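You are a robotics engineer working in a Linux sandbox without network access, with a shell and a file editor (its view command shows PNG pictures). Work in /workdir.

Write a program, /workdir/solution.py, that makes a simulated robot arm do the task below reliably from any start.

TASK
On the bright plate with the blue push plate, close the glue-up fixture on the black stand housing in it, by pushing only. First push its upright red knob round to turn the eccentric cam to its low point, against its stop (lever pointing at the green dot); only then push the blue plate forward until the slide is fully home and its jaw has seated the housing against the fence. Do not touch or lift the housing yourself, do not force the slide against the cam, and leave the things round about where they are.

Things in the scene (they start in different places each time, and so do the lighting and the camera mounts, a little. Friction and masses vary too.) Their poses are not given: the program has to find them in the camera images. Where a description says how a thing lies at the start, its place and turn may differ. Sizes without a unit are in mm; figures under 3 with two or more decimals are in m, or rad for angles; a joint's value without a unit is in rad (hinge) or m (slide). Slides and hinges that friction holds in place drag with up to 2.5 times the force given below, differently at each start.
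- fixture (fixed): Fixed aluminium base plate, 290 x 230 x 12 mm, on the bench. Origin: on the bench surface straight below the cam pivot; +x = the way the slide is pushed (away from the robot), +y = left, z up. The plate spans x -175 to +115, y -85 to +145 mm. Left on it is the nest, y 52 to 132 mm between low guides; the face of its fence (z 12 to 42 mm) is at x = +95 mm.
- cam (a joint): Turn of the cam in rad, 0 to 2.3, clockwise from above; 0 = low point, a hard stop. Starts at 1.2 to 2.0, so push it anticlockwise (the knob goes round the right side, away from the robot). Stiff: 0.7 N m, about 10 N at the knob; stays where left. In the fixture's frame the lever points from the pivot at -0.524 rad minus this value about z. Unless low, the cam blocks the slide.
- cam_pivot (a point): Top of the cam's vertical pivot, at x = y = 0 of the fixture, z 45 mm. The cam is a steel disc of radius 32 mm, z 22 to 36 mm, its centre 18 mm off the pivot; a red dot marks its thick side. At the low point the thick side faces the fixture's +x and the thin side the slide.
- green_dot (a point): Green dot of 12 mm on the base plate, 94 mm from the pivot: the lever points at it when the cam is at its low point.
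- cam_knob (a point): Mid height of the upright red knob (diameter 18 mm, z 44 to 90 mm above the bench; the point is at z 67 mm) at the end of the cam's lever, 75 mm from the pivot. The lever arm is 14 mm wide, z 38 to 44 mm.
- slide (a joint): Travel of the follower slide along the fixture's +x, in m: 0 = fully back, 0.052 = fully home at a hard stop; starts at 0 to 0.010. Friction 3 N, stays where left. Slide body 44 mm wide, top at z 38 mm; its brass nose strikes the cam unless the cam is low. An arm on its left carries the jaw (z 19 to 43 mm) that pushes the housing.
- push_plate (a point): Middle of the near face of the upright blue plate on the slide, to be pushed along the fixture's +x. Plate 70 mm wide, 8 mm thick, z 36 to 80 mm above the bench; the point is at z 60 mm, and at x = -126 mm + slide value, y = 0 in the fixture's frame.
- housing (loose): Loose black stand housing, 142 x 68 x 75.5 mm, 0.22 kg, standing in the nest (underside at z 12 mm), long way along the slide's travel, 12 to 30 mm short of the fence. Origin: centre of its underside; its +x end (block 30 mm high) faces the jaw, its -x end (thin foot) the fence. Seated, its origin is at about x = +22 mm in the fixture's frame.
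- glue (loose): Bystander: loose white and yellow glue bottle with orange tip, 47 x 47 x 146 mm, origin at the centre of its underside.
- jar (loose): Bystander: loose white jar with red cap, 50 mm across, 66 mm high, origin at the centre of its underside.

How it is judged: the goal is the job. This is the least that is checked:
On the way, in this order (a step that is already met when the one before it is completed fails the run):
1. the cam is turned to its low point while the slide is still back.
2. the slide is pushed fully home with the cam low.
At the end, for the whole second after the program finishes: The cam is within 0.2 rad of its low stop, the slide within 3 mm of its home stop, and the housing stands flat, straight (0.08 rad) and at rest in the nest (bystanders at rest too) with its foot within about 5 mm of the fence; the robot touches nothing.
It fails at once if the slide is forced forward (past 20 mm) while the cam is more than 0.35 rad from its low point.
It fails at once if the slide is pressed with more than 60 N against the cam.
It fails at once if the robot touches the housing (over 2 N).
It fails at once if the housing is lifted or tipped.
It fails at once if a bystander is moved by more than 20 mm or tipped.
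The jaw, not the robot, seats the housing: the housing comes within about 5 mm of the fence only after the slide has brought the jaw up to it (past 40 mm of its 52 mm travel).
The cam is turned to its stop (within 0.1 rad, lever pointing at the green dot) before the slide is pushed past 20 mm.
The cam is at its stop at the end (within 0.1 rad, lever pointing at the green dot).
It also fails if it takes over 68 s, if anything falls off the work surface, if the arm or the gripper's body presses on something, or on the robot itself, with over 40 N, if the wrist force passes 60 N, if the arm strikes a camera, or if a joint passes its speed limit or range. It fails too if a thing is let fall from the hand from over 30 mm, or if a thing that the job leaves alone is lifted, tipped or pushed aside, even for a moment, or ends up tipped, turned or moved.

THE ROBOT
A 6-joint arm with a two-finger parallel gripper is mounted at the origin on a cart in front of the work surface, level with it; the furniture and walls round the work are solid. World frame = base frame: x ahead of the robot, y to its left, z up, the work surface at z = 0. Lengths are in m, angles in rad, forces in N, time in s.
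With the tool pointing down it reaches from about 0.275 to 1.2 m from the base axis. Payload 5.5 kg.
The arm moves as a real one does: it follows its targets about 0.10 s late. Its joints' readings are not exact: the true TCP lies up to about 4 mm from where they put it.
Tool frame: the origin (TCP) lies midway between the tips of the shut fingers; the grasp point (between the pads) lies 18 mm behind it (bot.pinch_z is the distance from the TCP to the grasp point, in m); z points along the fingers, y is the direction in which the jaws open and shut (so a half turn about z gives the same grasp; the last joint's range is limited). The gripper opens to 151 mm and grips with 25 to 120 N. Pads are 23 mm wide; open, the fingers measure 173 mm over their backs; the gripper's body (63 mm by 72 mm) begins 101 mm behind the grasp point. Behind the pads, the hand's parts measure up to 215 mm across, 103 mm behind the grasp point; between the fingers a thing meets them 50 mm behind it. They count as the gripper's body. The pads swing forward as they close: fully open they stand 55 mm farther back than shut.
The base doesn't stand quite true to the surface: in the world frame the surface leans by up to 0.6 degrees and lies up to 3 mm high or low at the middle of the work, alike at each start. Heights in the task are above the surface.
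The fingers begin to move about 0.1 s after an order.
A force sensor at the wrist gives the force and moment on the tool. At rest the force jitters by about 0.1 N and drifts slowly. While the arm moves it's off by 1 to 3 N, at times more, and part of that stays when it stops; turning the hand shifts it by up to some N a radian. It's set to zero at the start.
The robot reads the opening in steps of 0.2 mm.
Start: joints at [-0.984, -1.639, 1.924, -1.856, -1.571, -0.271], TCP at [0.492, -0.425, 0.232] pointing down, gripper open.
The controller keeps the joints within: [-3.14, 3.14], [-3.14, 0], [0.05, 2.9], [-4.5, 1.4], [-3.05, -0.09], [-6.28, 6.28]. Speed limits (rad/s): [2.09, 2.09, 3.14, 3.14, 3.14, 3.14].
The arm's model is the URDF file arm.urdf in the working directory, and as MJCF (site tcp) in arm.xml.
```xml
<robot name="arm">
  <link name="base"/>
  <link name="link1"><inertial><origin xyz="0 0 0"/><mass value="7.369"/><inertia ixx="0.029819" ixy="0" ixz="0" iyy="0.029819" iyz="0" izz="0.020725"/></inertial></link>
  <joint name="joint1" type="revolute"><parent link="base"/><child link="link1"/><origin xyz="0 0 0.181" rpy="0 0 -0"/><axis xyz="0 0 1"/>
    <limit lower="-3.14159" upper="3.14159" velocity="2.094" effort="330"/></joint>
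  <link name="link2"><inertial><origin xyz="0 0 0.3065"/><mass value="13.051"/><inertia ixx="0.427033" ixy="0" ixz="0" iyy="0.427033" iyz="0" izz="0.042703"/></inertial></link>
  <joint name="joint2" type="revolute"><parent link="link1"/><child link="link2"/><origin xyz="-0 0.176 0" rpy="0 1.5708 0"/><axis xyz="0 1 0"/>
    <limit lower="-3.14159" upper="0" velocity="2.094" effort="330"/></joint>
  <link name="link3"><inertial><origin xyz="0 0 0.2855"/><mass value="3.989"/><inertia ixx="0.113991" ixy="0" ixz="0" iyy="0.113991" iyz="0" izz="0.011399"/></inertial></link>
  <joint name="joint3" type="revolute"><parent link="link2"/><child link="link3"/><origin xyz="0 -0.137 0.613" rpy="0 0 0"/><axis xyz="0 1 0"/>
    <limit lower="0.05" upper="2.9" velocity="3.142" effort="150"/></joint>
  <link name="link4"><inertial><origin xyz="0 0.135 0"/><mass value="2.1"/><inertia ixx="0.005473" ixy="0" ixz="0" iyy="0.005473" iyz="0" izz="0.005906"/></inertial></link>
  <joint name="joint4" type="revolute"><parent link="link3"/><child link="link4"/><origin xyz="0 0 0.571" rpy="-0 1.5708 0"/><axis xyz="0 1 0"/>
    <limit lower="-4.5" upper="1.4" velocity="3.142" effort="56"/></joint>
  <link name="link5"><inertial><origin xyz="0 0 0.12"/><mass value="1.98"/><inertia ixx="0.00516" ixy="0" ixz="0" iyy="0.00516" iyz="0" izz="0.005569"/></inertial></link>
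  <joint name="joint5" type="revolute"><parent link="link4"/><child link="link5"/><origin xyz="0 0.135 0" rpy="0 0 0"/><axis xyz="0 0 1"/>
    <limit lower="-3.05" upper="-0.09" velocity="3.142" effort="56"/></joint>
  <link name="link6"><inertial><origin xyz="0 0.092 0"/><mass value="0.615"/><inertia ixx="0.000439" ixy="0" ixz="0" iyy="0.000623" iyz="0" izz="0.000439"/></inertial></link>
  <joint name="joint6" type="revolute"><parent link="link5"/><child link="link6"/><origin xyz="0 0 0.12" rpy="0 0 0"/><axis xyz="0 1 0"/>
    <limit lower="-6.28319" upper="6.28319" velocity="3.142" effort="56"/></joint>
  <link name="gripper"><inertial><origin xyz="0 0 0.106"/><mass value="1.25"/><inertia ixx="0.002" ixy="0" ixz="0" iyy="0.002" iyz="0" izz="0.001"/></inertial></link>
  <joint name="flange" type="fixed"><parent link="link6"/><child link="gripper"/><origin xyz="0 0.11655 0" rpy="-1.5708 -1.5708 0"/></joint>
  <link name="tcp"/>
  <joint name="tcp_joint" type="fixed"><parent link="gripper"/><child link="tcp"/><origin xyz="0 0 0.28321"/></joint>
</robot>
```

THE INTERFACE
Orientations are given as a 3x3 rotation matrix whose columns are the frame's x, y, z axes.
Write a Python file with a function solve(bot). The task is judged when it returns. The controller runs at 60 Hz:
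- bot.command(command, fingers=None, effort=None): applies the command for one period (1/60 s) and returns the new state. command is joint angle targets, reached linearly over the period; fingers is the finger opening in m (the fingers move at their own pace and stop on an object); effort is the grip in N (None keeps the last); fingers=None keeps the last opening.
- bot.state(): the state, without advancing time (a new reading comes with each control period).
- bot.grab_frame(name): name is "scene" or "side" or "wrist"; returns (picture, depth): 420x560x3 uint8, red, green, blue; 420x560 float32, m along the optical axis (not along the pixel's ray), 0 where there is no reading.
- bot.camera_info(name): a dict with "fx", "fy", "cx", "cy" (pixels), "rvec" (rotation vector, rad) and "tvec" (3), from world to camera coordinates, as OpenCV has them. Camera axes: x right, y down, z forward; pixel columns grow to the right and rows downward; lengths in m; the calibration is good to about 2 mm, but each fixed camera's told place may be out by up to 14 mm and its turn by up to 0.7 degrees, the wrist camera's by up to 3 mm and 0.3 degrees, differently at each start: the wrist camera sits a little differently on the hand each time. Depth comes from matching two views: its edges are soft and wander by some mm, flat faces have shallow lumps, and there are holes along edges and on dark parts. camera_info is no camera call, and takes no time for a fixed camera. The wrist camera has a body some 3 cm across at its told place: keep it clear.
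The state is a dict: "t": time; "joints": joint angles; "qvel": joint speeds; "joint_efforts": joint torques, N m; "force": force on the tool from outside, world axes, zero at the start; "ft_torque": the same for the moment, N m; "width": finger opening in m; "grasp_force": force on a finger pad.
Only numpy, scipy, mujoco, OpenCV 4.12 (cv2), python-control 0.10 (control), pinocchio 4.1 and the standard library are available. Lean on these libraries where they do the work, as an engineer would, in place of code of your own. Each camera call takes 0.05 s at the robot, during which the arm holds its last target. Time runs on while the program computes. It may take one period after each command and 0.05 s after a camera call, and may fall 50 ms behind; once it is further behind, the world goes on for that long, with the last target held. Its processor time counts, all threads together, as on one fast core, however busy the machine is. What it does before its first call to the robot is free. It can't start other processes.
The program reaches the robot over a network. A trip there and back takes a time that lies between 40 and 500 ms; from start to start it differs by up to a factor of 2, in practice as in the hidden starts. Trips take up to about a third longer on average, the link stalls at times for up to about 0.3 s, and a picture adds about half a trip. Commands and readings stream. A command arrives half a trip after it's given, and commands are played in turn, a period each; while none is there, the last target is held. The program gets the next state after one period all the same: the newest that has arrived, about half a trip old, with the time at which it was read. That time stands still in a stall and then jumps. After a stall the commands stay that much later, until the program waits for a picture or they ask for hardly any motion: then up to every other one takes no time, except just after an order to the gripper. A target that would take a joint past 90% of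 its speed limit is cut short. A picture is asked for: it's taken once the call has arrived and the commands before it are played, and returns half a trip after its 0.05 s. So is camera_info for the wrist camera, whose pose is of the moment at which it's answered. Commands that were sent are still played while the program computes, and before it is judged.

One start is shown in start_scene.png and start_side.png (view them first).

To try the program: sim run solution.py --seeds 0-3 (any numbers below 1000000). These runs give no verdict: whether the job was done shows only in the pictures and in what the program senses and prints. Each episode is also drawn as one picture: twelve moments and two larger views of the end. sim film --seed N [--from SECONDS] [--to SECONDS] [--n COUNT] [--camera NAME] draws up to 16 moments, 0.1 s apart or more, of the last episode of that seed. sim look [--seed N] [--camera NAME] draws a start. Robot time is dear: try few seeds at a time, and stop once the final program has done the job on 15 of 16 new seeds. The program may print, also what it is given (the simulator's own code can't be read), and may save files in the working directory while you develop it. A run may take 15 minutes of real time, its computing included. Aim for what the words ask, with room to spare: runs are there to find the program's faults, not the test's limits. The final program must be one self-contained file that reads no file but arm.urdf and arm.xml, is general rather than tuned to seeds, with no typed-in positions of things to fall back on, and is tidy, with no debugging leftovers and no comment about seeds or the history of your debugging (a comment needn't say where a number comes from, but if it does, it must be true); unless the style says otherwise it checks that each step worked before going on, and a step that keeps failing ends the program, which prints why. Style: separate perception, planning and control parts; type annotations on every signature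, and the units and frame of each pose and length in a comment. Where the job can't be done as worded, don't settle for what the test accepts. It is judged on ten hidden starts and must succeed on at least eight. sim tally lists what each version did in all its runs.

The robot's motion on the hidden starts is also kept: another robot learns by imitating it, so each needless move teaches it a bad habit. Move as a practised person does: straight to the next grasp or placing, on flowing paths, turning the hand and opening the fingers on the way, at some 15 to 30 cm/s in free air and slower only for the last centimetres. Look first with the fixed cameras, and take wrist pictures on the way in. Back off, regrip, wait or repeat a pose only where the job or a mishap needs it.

View /workdir/start_scene.png

View /workdir/start_side.png

```bash
cd /workdir; ls -la; cat arm.xml; sim --help; sim run --help; sim look --help; sim film --help; nproc; python -V
```

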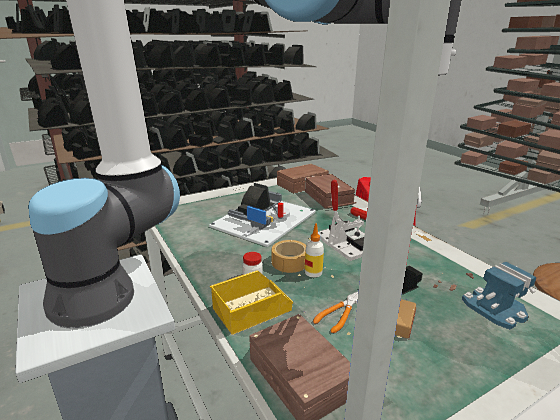

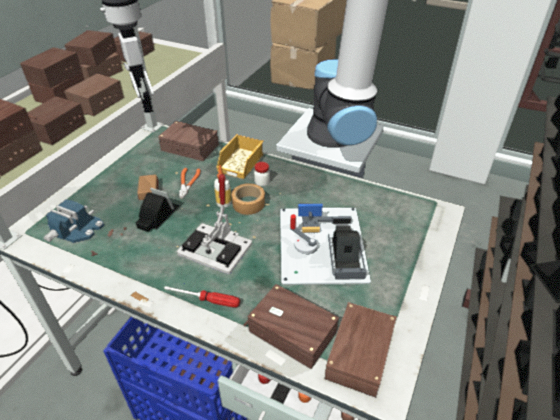

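```text
total 844
drwxr-xr-x  3 agent agent   4096 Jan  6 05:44 .
drwxr-xr-x 23 root  root    4096 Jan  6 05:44 ..
-rw-r--r--  1 agent agent   2863 Jan  1  1970 arm.urdf
-rw-r--r--  1 agent agent   1917 Jan  1  1970 arm.xml
drwxr-xr-x  2 agent agent   4096 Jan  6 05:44 pics
-rw-r--r--  1 agent agent 415339 Jan  1  1970 start_scene.png
-rw-r--r--  1 agent agent 425217 Jan  1  1970 start_side.png
<mujoco model="arm">
  <compiler angle="radian" eulerseq="XYZ"/>
  <worldbody>
    <body name="link1" pos="0 0 0.181" euler="0 0 -0">
      <joint name="joint1" axis="0 0 1" range="-3.14159 3.14159" armature="7.42"/>
      <inertial pos="0 0 0" mass="7.369" fullinertia="0.029819 0.029819 0.020725 0 0 0"/>
      <body name="link2" pos="-0 0.176 0" euler="0 1.5708 0">
        <joint name="joint2" axis="0 1 0" range="-3.14159 0" armature="7.43"/>
        <inertial pos="0 0 0.3065" mass="13.051" fullinertia="0.427033 0.427033 0.042703 0 0 0"/>
        <body name="link3" pos="0 -0.137 0.613" euler="0 0 0">
          <joint name="joint3" axis="0 1 0" range="0.05 2.9" armature="2.79"/>
          <inertial pos="0 0 0.2855" mass="3.989" fullinertia="0.113991 0.113991 0.011399 0 0 0"/>
          <body name="link4" pos="0 0 0.571" euler="-0 1.5708 0">
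            <joint name="joint4" axis="0 1 0" range="-4.5 1.4" armature="0.85"/>
            <inertial pos="0 0.135 0" mass="2.1" fullinertia="0.005473 0.005473 0.005906 0 0 0"/>
            <body name="link5" pos="0 0.135 0" euler="0 0 0">
              <joint name="joint5" axis="0 0 1" range="-3.05 -0.09" armature="0.842"/>
              <inertial pos="0 0 0.12" mass="1.98" fullinertia="0.00516 0.00516 0.005569 0 0 0"/>
              <body name="link6" pos="0 0 0.12" euler="0 0 0">
                <joint name="joint6" axis="0 1 0" range="-6.28319 6.28319" armature="0.833"/>
                <inertial pos="0 0.092 0" mass="0.615" fullinertia="0.000439 0.000623 0.000439 0 0 0"/>
                <body name="gripper" pos="0 0.11655 0" euler="-1.5708 -1.5708 0">
                  <inertial pos="0 0 0.106" mass="1.25" diaginertia="0.002 0.002 0.001"/>
                  <site name="tcp" pos="0 0 0.28321"/>
                </body>
              </body>
            </body>
          </body>
        </body>
      </body>
    </body>
  </worldbody>
</mujoco>usage: sim [-h] {run,look,film,tally} ...

positional arguments:
  {run,look,film,tally}

options:
  -h, --help            show this help message and exit
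usage: sim run [-h] [--seeds SEEDS] [--film] program

positional arguments:
  program

options:
  -h, --help     show this help message and exit
  --seeds SEEDS
  --film
usage: sim look [-h] [--seed SEED] [--camera CAMERA]

options:
  -h, --help       show this help message and exit
  --seed SEED
  --camera CAMERA
usage: sim film [-h] [--seed SEED] [--from START] [--to STOP] [--n N]
                [--camera CAMERA]

options:
  -h, --help       show this help message and exit
  --seed SEED
  --from START
  --to STOP
  --n N
  --camera CAMERA
4
Python 3.13.15
```

```bash
cd /workdir; for s in 1 2 3; do sim look --seed $s --camera side; done; sim look --seed 1 --camera wrist;  sim look --seed 1; ls pics
cat > grab.py <<'E'
import numpy as np, pickle, time
def solve(bot):
    d={}
    s=bot.state(); print(s, bot.pinch_z)
    for n in ["side","scene","wrist"]:
        d[n]=(bot.grab_frame(n),bot.camera_info(n)); print(n,bot.state()['t'],d[n][1])
    d['s']=s
    pickle.dump(d,open(f"data/g{time.time():.3f}.pkl","wb"))
E
mkdir -p data; sim run grab.py --seeds 0-5; ls data
```

```text
picture: /workdir/pics/look_1.png
picture: /workdir/pics/look_2.png
picture: /workdir/pics/look_3.png
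picture: /workdir/pics/look_4.png
picture: /workdir/pics/look_5.png
look_1.png
look_2.png
look_3.png
look_4.png
look_5.png
seed 0: ran (1.74 s)
  peaks (forces smoothed over 0.04 s; joint_speed as a share of its limit): {'wrist_N': 0.06, 'joint_speed': 0.0}
  printed:
    {'t': 0.0, 'joints': array([-0.98401266, -1.63870684,  1.92422437, -1.85629542, -1.57080042,
           -0.27103309]), 'qvel': array([ 4.65826419e-04, -8.44470882e-05, -1.25986737e-03,  2.60453090e-05,
           -9.30338499e-04, -2.06816042e-04]), 'joint_efforts': array([ 2.61893984e-01, -4.07663916e+01, -4.71025545e+01, -4.55107244e+00,
           -4.50672510e-03,  2.21019357e-02]), 'force': array([0., 0., 0.]), 'ft_torque': array([-4.30621472e-05, -6.05898168e-04,  3.66514103e-04]), 'grasp_force': 0.0, 'width': 0.150728} 0.018
    side 0.1 {'fx': 465.52396566189515, 'fy': 465.52396566189515, 'cx': 280.1695947783038, 'cy': 207.6562331986928, 'rvec': array([ 1.31332041,  2.12803055, -1.00834857]), 'tvec': array([ 0.21346883, -0.23930987,  1.72312943])}
    scene 0.2333 {'fx': 393.2041508268344, 'fy': 393.2041508268344, 'cx': 278.44801660072727, 'cy': 211.4016026793295, 'rvec': array([ 1.96204525, -0.55381678,  0.29784783]), 'tvec': array([-0.42935144,  0.20607989,  0.96414522])}
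    wrist 0.4167 {'fx': 443.89600070008555, 'fy': 443.89600070008555, 'cx': 280.5617255525607, 'cy': 204.6253125251559, 'rvec': array([-1.23749174,  2.70608873,  0.43902751]), 'tvec': array([0.02008908, 0.553243  , 0.66347902])}
seed 1: ran (1.75 s)
  peaks (forces smoothed over 0.04 s; joint_speed as a share of its limit): {'wrist_N': 0.06, 'joint_speed': 0.0}
  printed:
    {'t': 0.0, 'joints': array([-0.98399733, -1.63869278,  1.92420299, -1.85631068, -1.57079609,
           -0.27099253]), 'qvel': array([ 3.08695005e-05,  2.22167205e-04, -1.16709856e-03,  2.61644877e-04,
            2.80010837e-04,  3.41999704e-04]), 'joint_efforts': array([  0.2737648 , -40.83817439, -47.07546114,  -4.54294297,
             0.0559843 ,   0.05118218]), 'force': array([0., 0., 0.]), 'ft_torque': array([0.0070227 , 0.00468153, 0.00264623]), 'grasp_force': 0.0, 'width': 0.150728} 0.018
    side 0.1083 {'fx': 465.52396566189515, 'fy': 465.52396566189515, 'cx': 280.1695947783038, 'cy': 207.6562331986928, 'rvec': array([ 1.32224316,  2.13699777, -0.99948306]), 'tvec': array([ 0.21968109, -0.25384739,  1.74898595])}
    scene 0.2417 {'fx': 393.2041508268344, 'fy': 393.2041508268344, 'cx': 278.44801660072727, 'cy': 211.4016026793295, 'rvec': array([ 1.97137138, -0.5311197 ,  0.32674428]), 'tvec': array([-0.45168461,  0.20043785,  0.9326078 ])}
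    wrist 0.425 {'fx': 443.89600070008555, 'fy': 443.89600070008555, 'cx': 280.5617255525607, 'cy': 204.6253125251559, 'rvec': array([-1.23749225,  2.70608853,  0.43902679]), 'tvec': array([0.02009133, 0.55324329, 0.66348009])}
seed 2: ran (1.84 s)
  peaks (forces smoothed over 0.04 s; joint_speed as a share of its limit): {'wrist_N': 0.06, 'joint_speed': 0.0}
  printed:
    {'t': 0.0, 'joints': array([-0.98397669, -1.63869226,  1.92421285, -1.85629685, -1.57081277,
           -0.27098023]), 'qvel': array([-4.75669567e-05, -1.70538390e-04, -2.30006639e-04,  5.14761285e-04,
           -2.47605528e-05, -6.69310800e-04]), 'joint_efforts': array([ 2.62090637e-01, -4.08864275e+01, -4.71046937e+01, -4.55216372e+00,
            4.60399432e-04, -3.92264546e-02]), 'force': array([0., 0., 0.]), 'ft_torque': array([-0.00010781,  0.00102025,  0.00076936]), 'grasp_force': 0.0, 'width': 0.150728} 0.018
    side 0.125 {'fx': 465.52396566189515, 'fy': 465.52396566189515, 'cx': 280.1695947783038, 'cy': 207.6562331986928, 'rvec': array([ 1.35536662,  2.12625443, -0.98128675]), 'tvec': array([ 0.19009841, -0.28762094,  1.75128887])}
    scene 0.275 {'fx': 393.2041508268344, 'fy': 393.2041508268344, 'cx': 278.44801660072727, 'cy': 211.4016026793295, 'rvec': array([ 1.97913563, -0.52340192,  0.32613784]), 'tvec': array([-0.43339693,  0.18586797,  0.96118758])}
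    wrist 0.5083 {'fx': 443.89600070008555, 'fy': 443.89600070008555, 'cx': 280.5617255525607, 'cy': 204.6253125251559, 'rvec': array([-1.23749182,  2.70608883,  0.43902682]), 'tvec': array([0.0200923 , 0.55324026, 0.66348157])}
seed 3: ran (1.76 s)
  peaks (forces smoothed over 0.04 s; joint_speed as a share of its limit): {'wrist_N': 0.06, 'joint_speed': 0.0}
  printed:
    {'t': 0.0, 'joints': array([-0.98399156, -1.63869502,  1.92419754, -1.85629859, -1.57077546,
           -0.27100061]), 'qvel': array([-0.00015115,  0.00042556, -0.00056115,  0.00063997, -0.00053014,
           -0.0005216 ]), 'joint_efforts': array([ 2.16274127e-01, -4.09674976e+01, -4.71170262e+01, -4.49074956e+00,
            2.62921552e-02, -7.64475112e-03]), 'force': array([0., 0., 0.]), 'ft_torque': array([-0.00552859,  0.00086593,  0.00421458]), 'grasp_force': 0.0, 'width': 0.150728} 0.018
    side 0.1083 {'fx': 465.52396566189515, 'fy': 465.52396566189515, 'cx': 280.1695947783038, 'cy': 207.6562331986928, 'rvec': array([ 1.31753064,  2.15034927, -0.96638322]), 'tvec': array([ 0.19570871, -0.2788295 ,  1.73036215])}
    scene 0.2417 {'fx': 393.2041508268344, 'fy': 393.2041508268344, 'cx': 278.44801660072727, 'cy': 211.4016026793295, 'rvec': array([ 1.98955022, -0.48188627,  0.33498208]), 'tvec': array([-0.43192935,  0.18430407,  0.95261901])}
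    wrist 0.4333 {'fx': 443.89600070008555, 'fy': 443.89600070008555, 'cx': 280.5617255525607, 'cy': 204.6253125251559, 'rvec': array([-1.23749225,  2.70608853,  0.43902679]), 'tvec': array([0.02008949, 0.55324305, 0.66347951])}
seed 4: ran (1.87 s)
  peaks (forces smoothed over 0.04 s; joint_speed as a share of its limit): {'wrist_N': 0.06, 'joint_speed': 0.0}
  printed:
    {'t': 0.0, 'joints': array([-0.98399371, -1.63869214,  1.92420852, -1.8562863 , -1.57079289,
           -0.27100166]), 'qvel': array([ 8.25545517e-05,  2.60232852e-04, -8.08892772e-04,  7.06433850e-06,
           -6.96187808e-04, -5.71981400e-05]), 'joint_efforts': array([ 2.52543982e-01, -4.09289008e+01, -4.71172714e+01, -4.53045547e+00,
           -4.84952863e-02, -2.97501388e-02]), 'force': array([0., 0., 0.]), 'ft_torque': array([ 0.00098073, -0.00183429,  0.00858357]), 'grasp_force': 0.0, 'width': 0.150728} 0.018
    side 0.1333 {'fx': 465.52396566189515, 'fy': 465.52396566189515, 'cx': 280.1695947783038, 'cy': 207.6562331986928, 'rvec': array([ 1.25203836,  2.17184086, -0.98674225]), 'tvec': array([ 0.25124249, -0.23463908,  1.73814523])}
    scene 0.3 {'fx': 393.2041508268344, 'fy': 393.2041508268344, 'cx': 278.44801660072727, 'cy': 211.4016026793295, 'rvec': array([ 2.00660823, -0.53336803,  0.32042359]), 'tvec': array([-0.43896647,  0.19201737,  0.95184041])}
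    wrist 0.5333 {'fx': 443.89600070008555, 'fy': 443.89600070008555, 'cx': 280.5617255525607, 'cy': 204.6253125251559, 'rvec': array([-1.23749186,  2.70608883,  0.43902696]), 'tvec': array([0.02009258, 0.55324394, 0.66348019])}
seed 5: ran (1.82 s)
  peaks (forces smoothed over 0.04 s; joint_speed as a share of its limit): {'wrist_N': 0.06, 'joint_speed': 0.0}
  printed:
    {'t': 0.0, 'joints': array([-0.9839904 , -1.6387084 ,  1.92420453, -1.85632197, -1.57078998,
           -0.27102092]), 'qvel': array([ 0.00032221,  0.0007751 , -0.00093663, -0.00027357, -0.00021203,
           -0.00021671]), 'joint_efforts': array([ 2.57958669e-01, -4.10292298e+01, -4.71721009e+01, -4.50522481e+00,
           -6.31875265e-02,  2.56908541e-02]), 'force': array([0., 0., 0.]), 'ft_torque': array([-0.00826075, -0.0029054 , -0.00070476]), 'grasp_force': 0.0, 'width': 0.150728} 0.018
    side 0.1167 {'fx': 465.52396566189515, 'fy': 465.52396566189515, 'cx': 280.1695947783038, 'cy': 207.6562331986928, 'rvec': array([ 1.36559905,  2.10061399, -0.98508906]), 'tvec': array([ 0.17147826, -0.26858391,  1.74935674])}
    scene 0.2667 {'fx': 393.2041508268344, 'fy': 393.2041508268344, 'cx': 278.44801660072727, 'cy': 211.4016026793295, 'rvec': array([ 1.95718614, -0.5469771 ,  0.32594807]), 'tvec': array([-0.44078101,  0.22065568,  0.92373597])}
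    wrist 0.4917 {'fx': 443.89600070008555, 'fy': 443.89600070008555, 'cx': 280.5617255525607, 'cy': 204.6253125251559, 'rvec': array([-1.2374918 ,  2.70608876,  0.43902742]), 'tvec': array([0.02009062, 0.5532401 , 0.66348077])}
6 run
g1799214322.152.pkl
g1799214322.359.pkl
g1799214322.628.pkl
g1799214323.275.pkl
g1799214329.985.pkl
g1799214330.261.pkl
```

```bash
cd /workdir; cat > v.py <<'E'
import pickle,glob,cv2,numpy as np
fs=sorted(glob.glob('data/g*.pkl'))
ims=[];dd=[]
for f in fs:
    d=pickle.load(open(f,'rb'))
    (im,z),c=d['side']; ims.append(cv2.resize(im[150:330,200:440],None,fx=2.7,fy=2.7,interpolation=cv2.INTER_CUBIC))
cv2.imwrite('a.png',np.vstack([np.hstack(ims[:3]),np.hstack(ims[3:])])[...,::-1])
r=[]
for n in ['side','scene','wrist']:
    (im,z),c=d[n]
    R=cv2.Rodrigues(c['rvec'])[0]; print(n,-R.T@c['tvec'],R.T)
    r.append(np.vstack([im[...,::-1],cv2.applyColorMap(np.clip(z*120,0,255).astype('u1'),cv2.COLORMAP_TURBO)]))
cv2.imwrite('b.png',np.hstack(r))
import mujoco
m=mujoco.MjModel.from_xml_path('arm.xml');D=mujoco.MjData(m);D.qpos[:]=d['s']['joints'];mujoco.mj_kinematics(m,D)
p=D.site_xpos[0];Rt=D.site_xmat[0].reshape(3,3);print(p,Rt)
print(Rt.T@(-R.T@c['tvec']-p),Rt.T@R.T)
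E
python v.py
```

View /workdir/a.png

View /workdir/b.png

View /workdir/pics/look_5.png

```text
side [1.42218661 0.48596488 0.93837653] [[-0.49084416  0.55391436 -0.67249602]
 [ 0.870884    0.33422585 -0.3603528 ]
 [ 0.02516096 -0.76254309 -0.64644796]]
scene [ 0.0085703  -0.86846408  0.61746181] [[ 8.67933194e-01 -2.33500780e-01  4.38371255e-01]
 [-4.96680871e-01 -4.08548440e-01  7.65765163e-01]
 [ 2.89129483e-04 -8.82363620e-01 -4.70568123e-01]]
wrist [ 0.56904675 -0.46519092  0.45439161] [[-6.54040972e-01 -7.17527305e-01 -2.39551607e-01]
 [-7.56459009e-01  6.20554629e-01  2.06595547e-01]
 [ 4.16912894e-04  3.16332924e-01 -9.48648147e-01]]
[ 0.49166713 -0.42517214  0.23199787] [[ 7.56410565e-01 -6.54097132e-01 -1.82352657e-05]
 [-6.54097131e-01 -7.56410565e-01  2.72330771e-05]
 [-3.16064252e-05 -8.67175226e-06 -9.99999999e-01]]
[ 0.08469991 -0.02034509 -0.22239623] [[ 7.41535482e-05 -9.48658235e-01 -3.16302938e-01]
 [ 9.99999907e-01 -6.42680477e-05  4.27191587e-04]
 [-4.25586989e-04 -3.16302940e-01  9.48658141e-01]]
```

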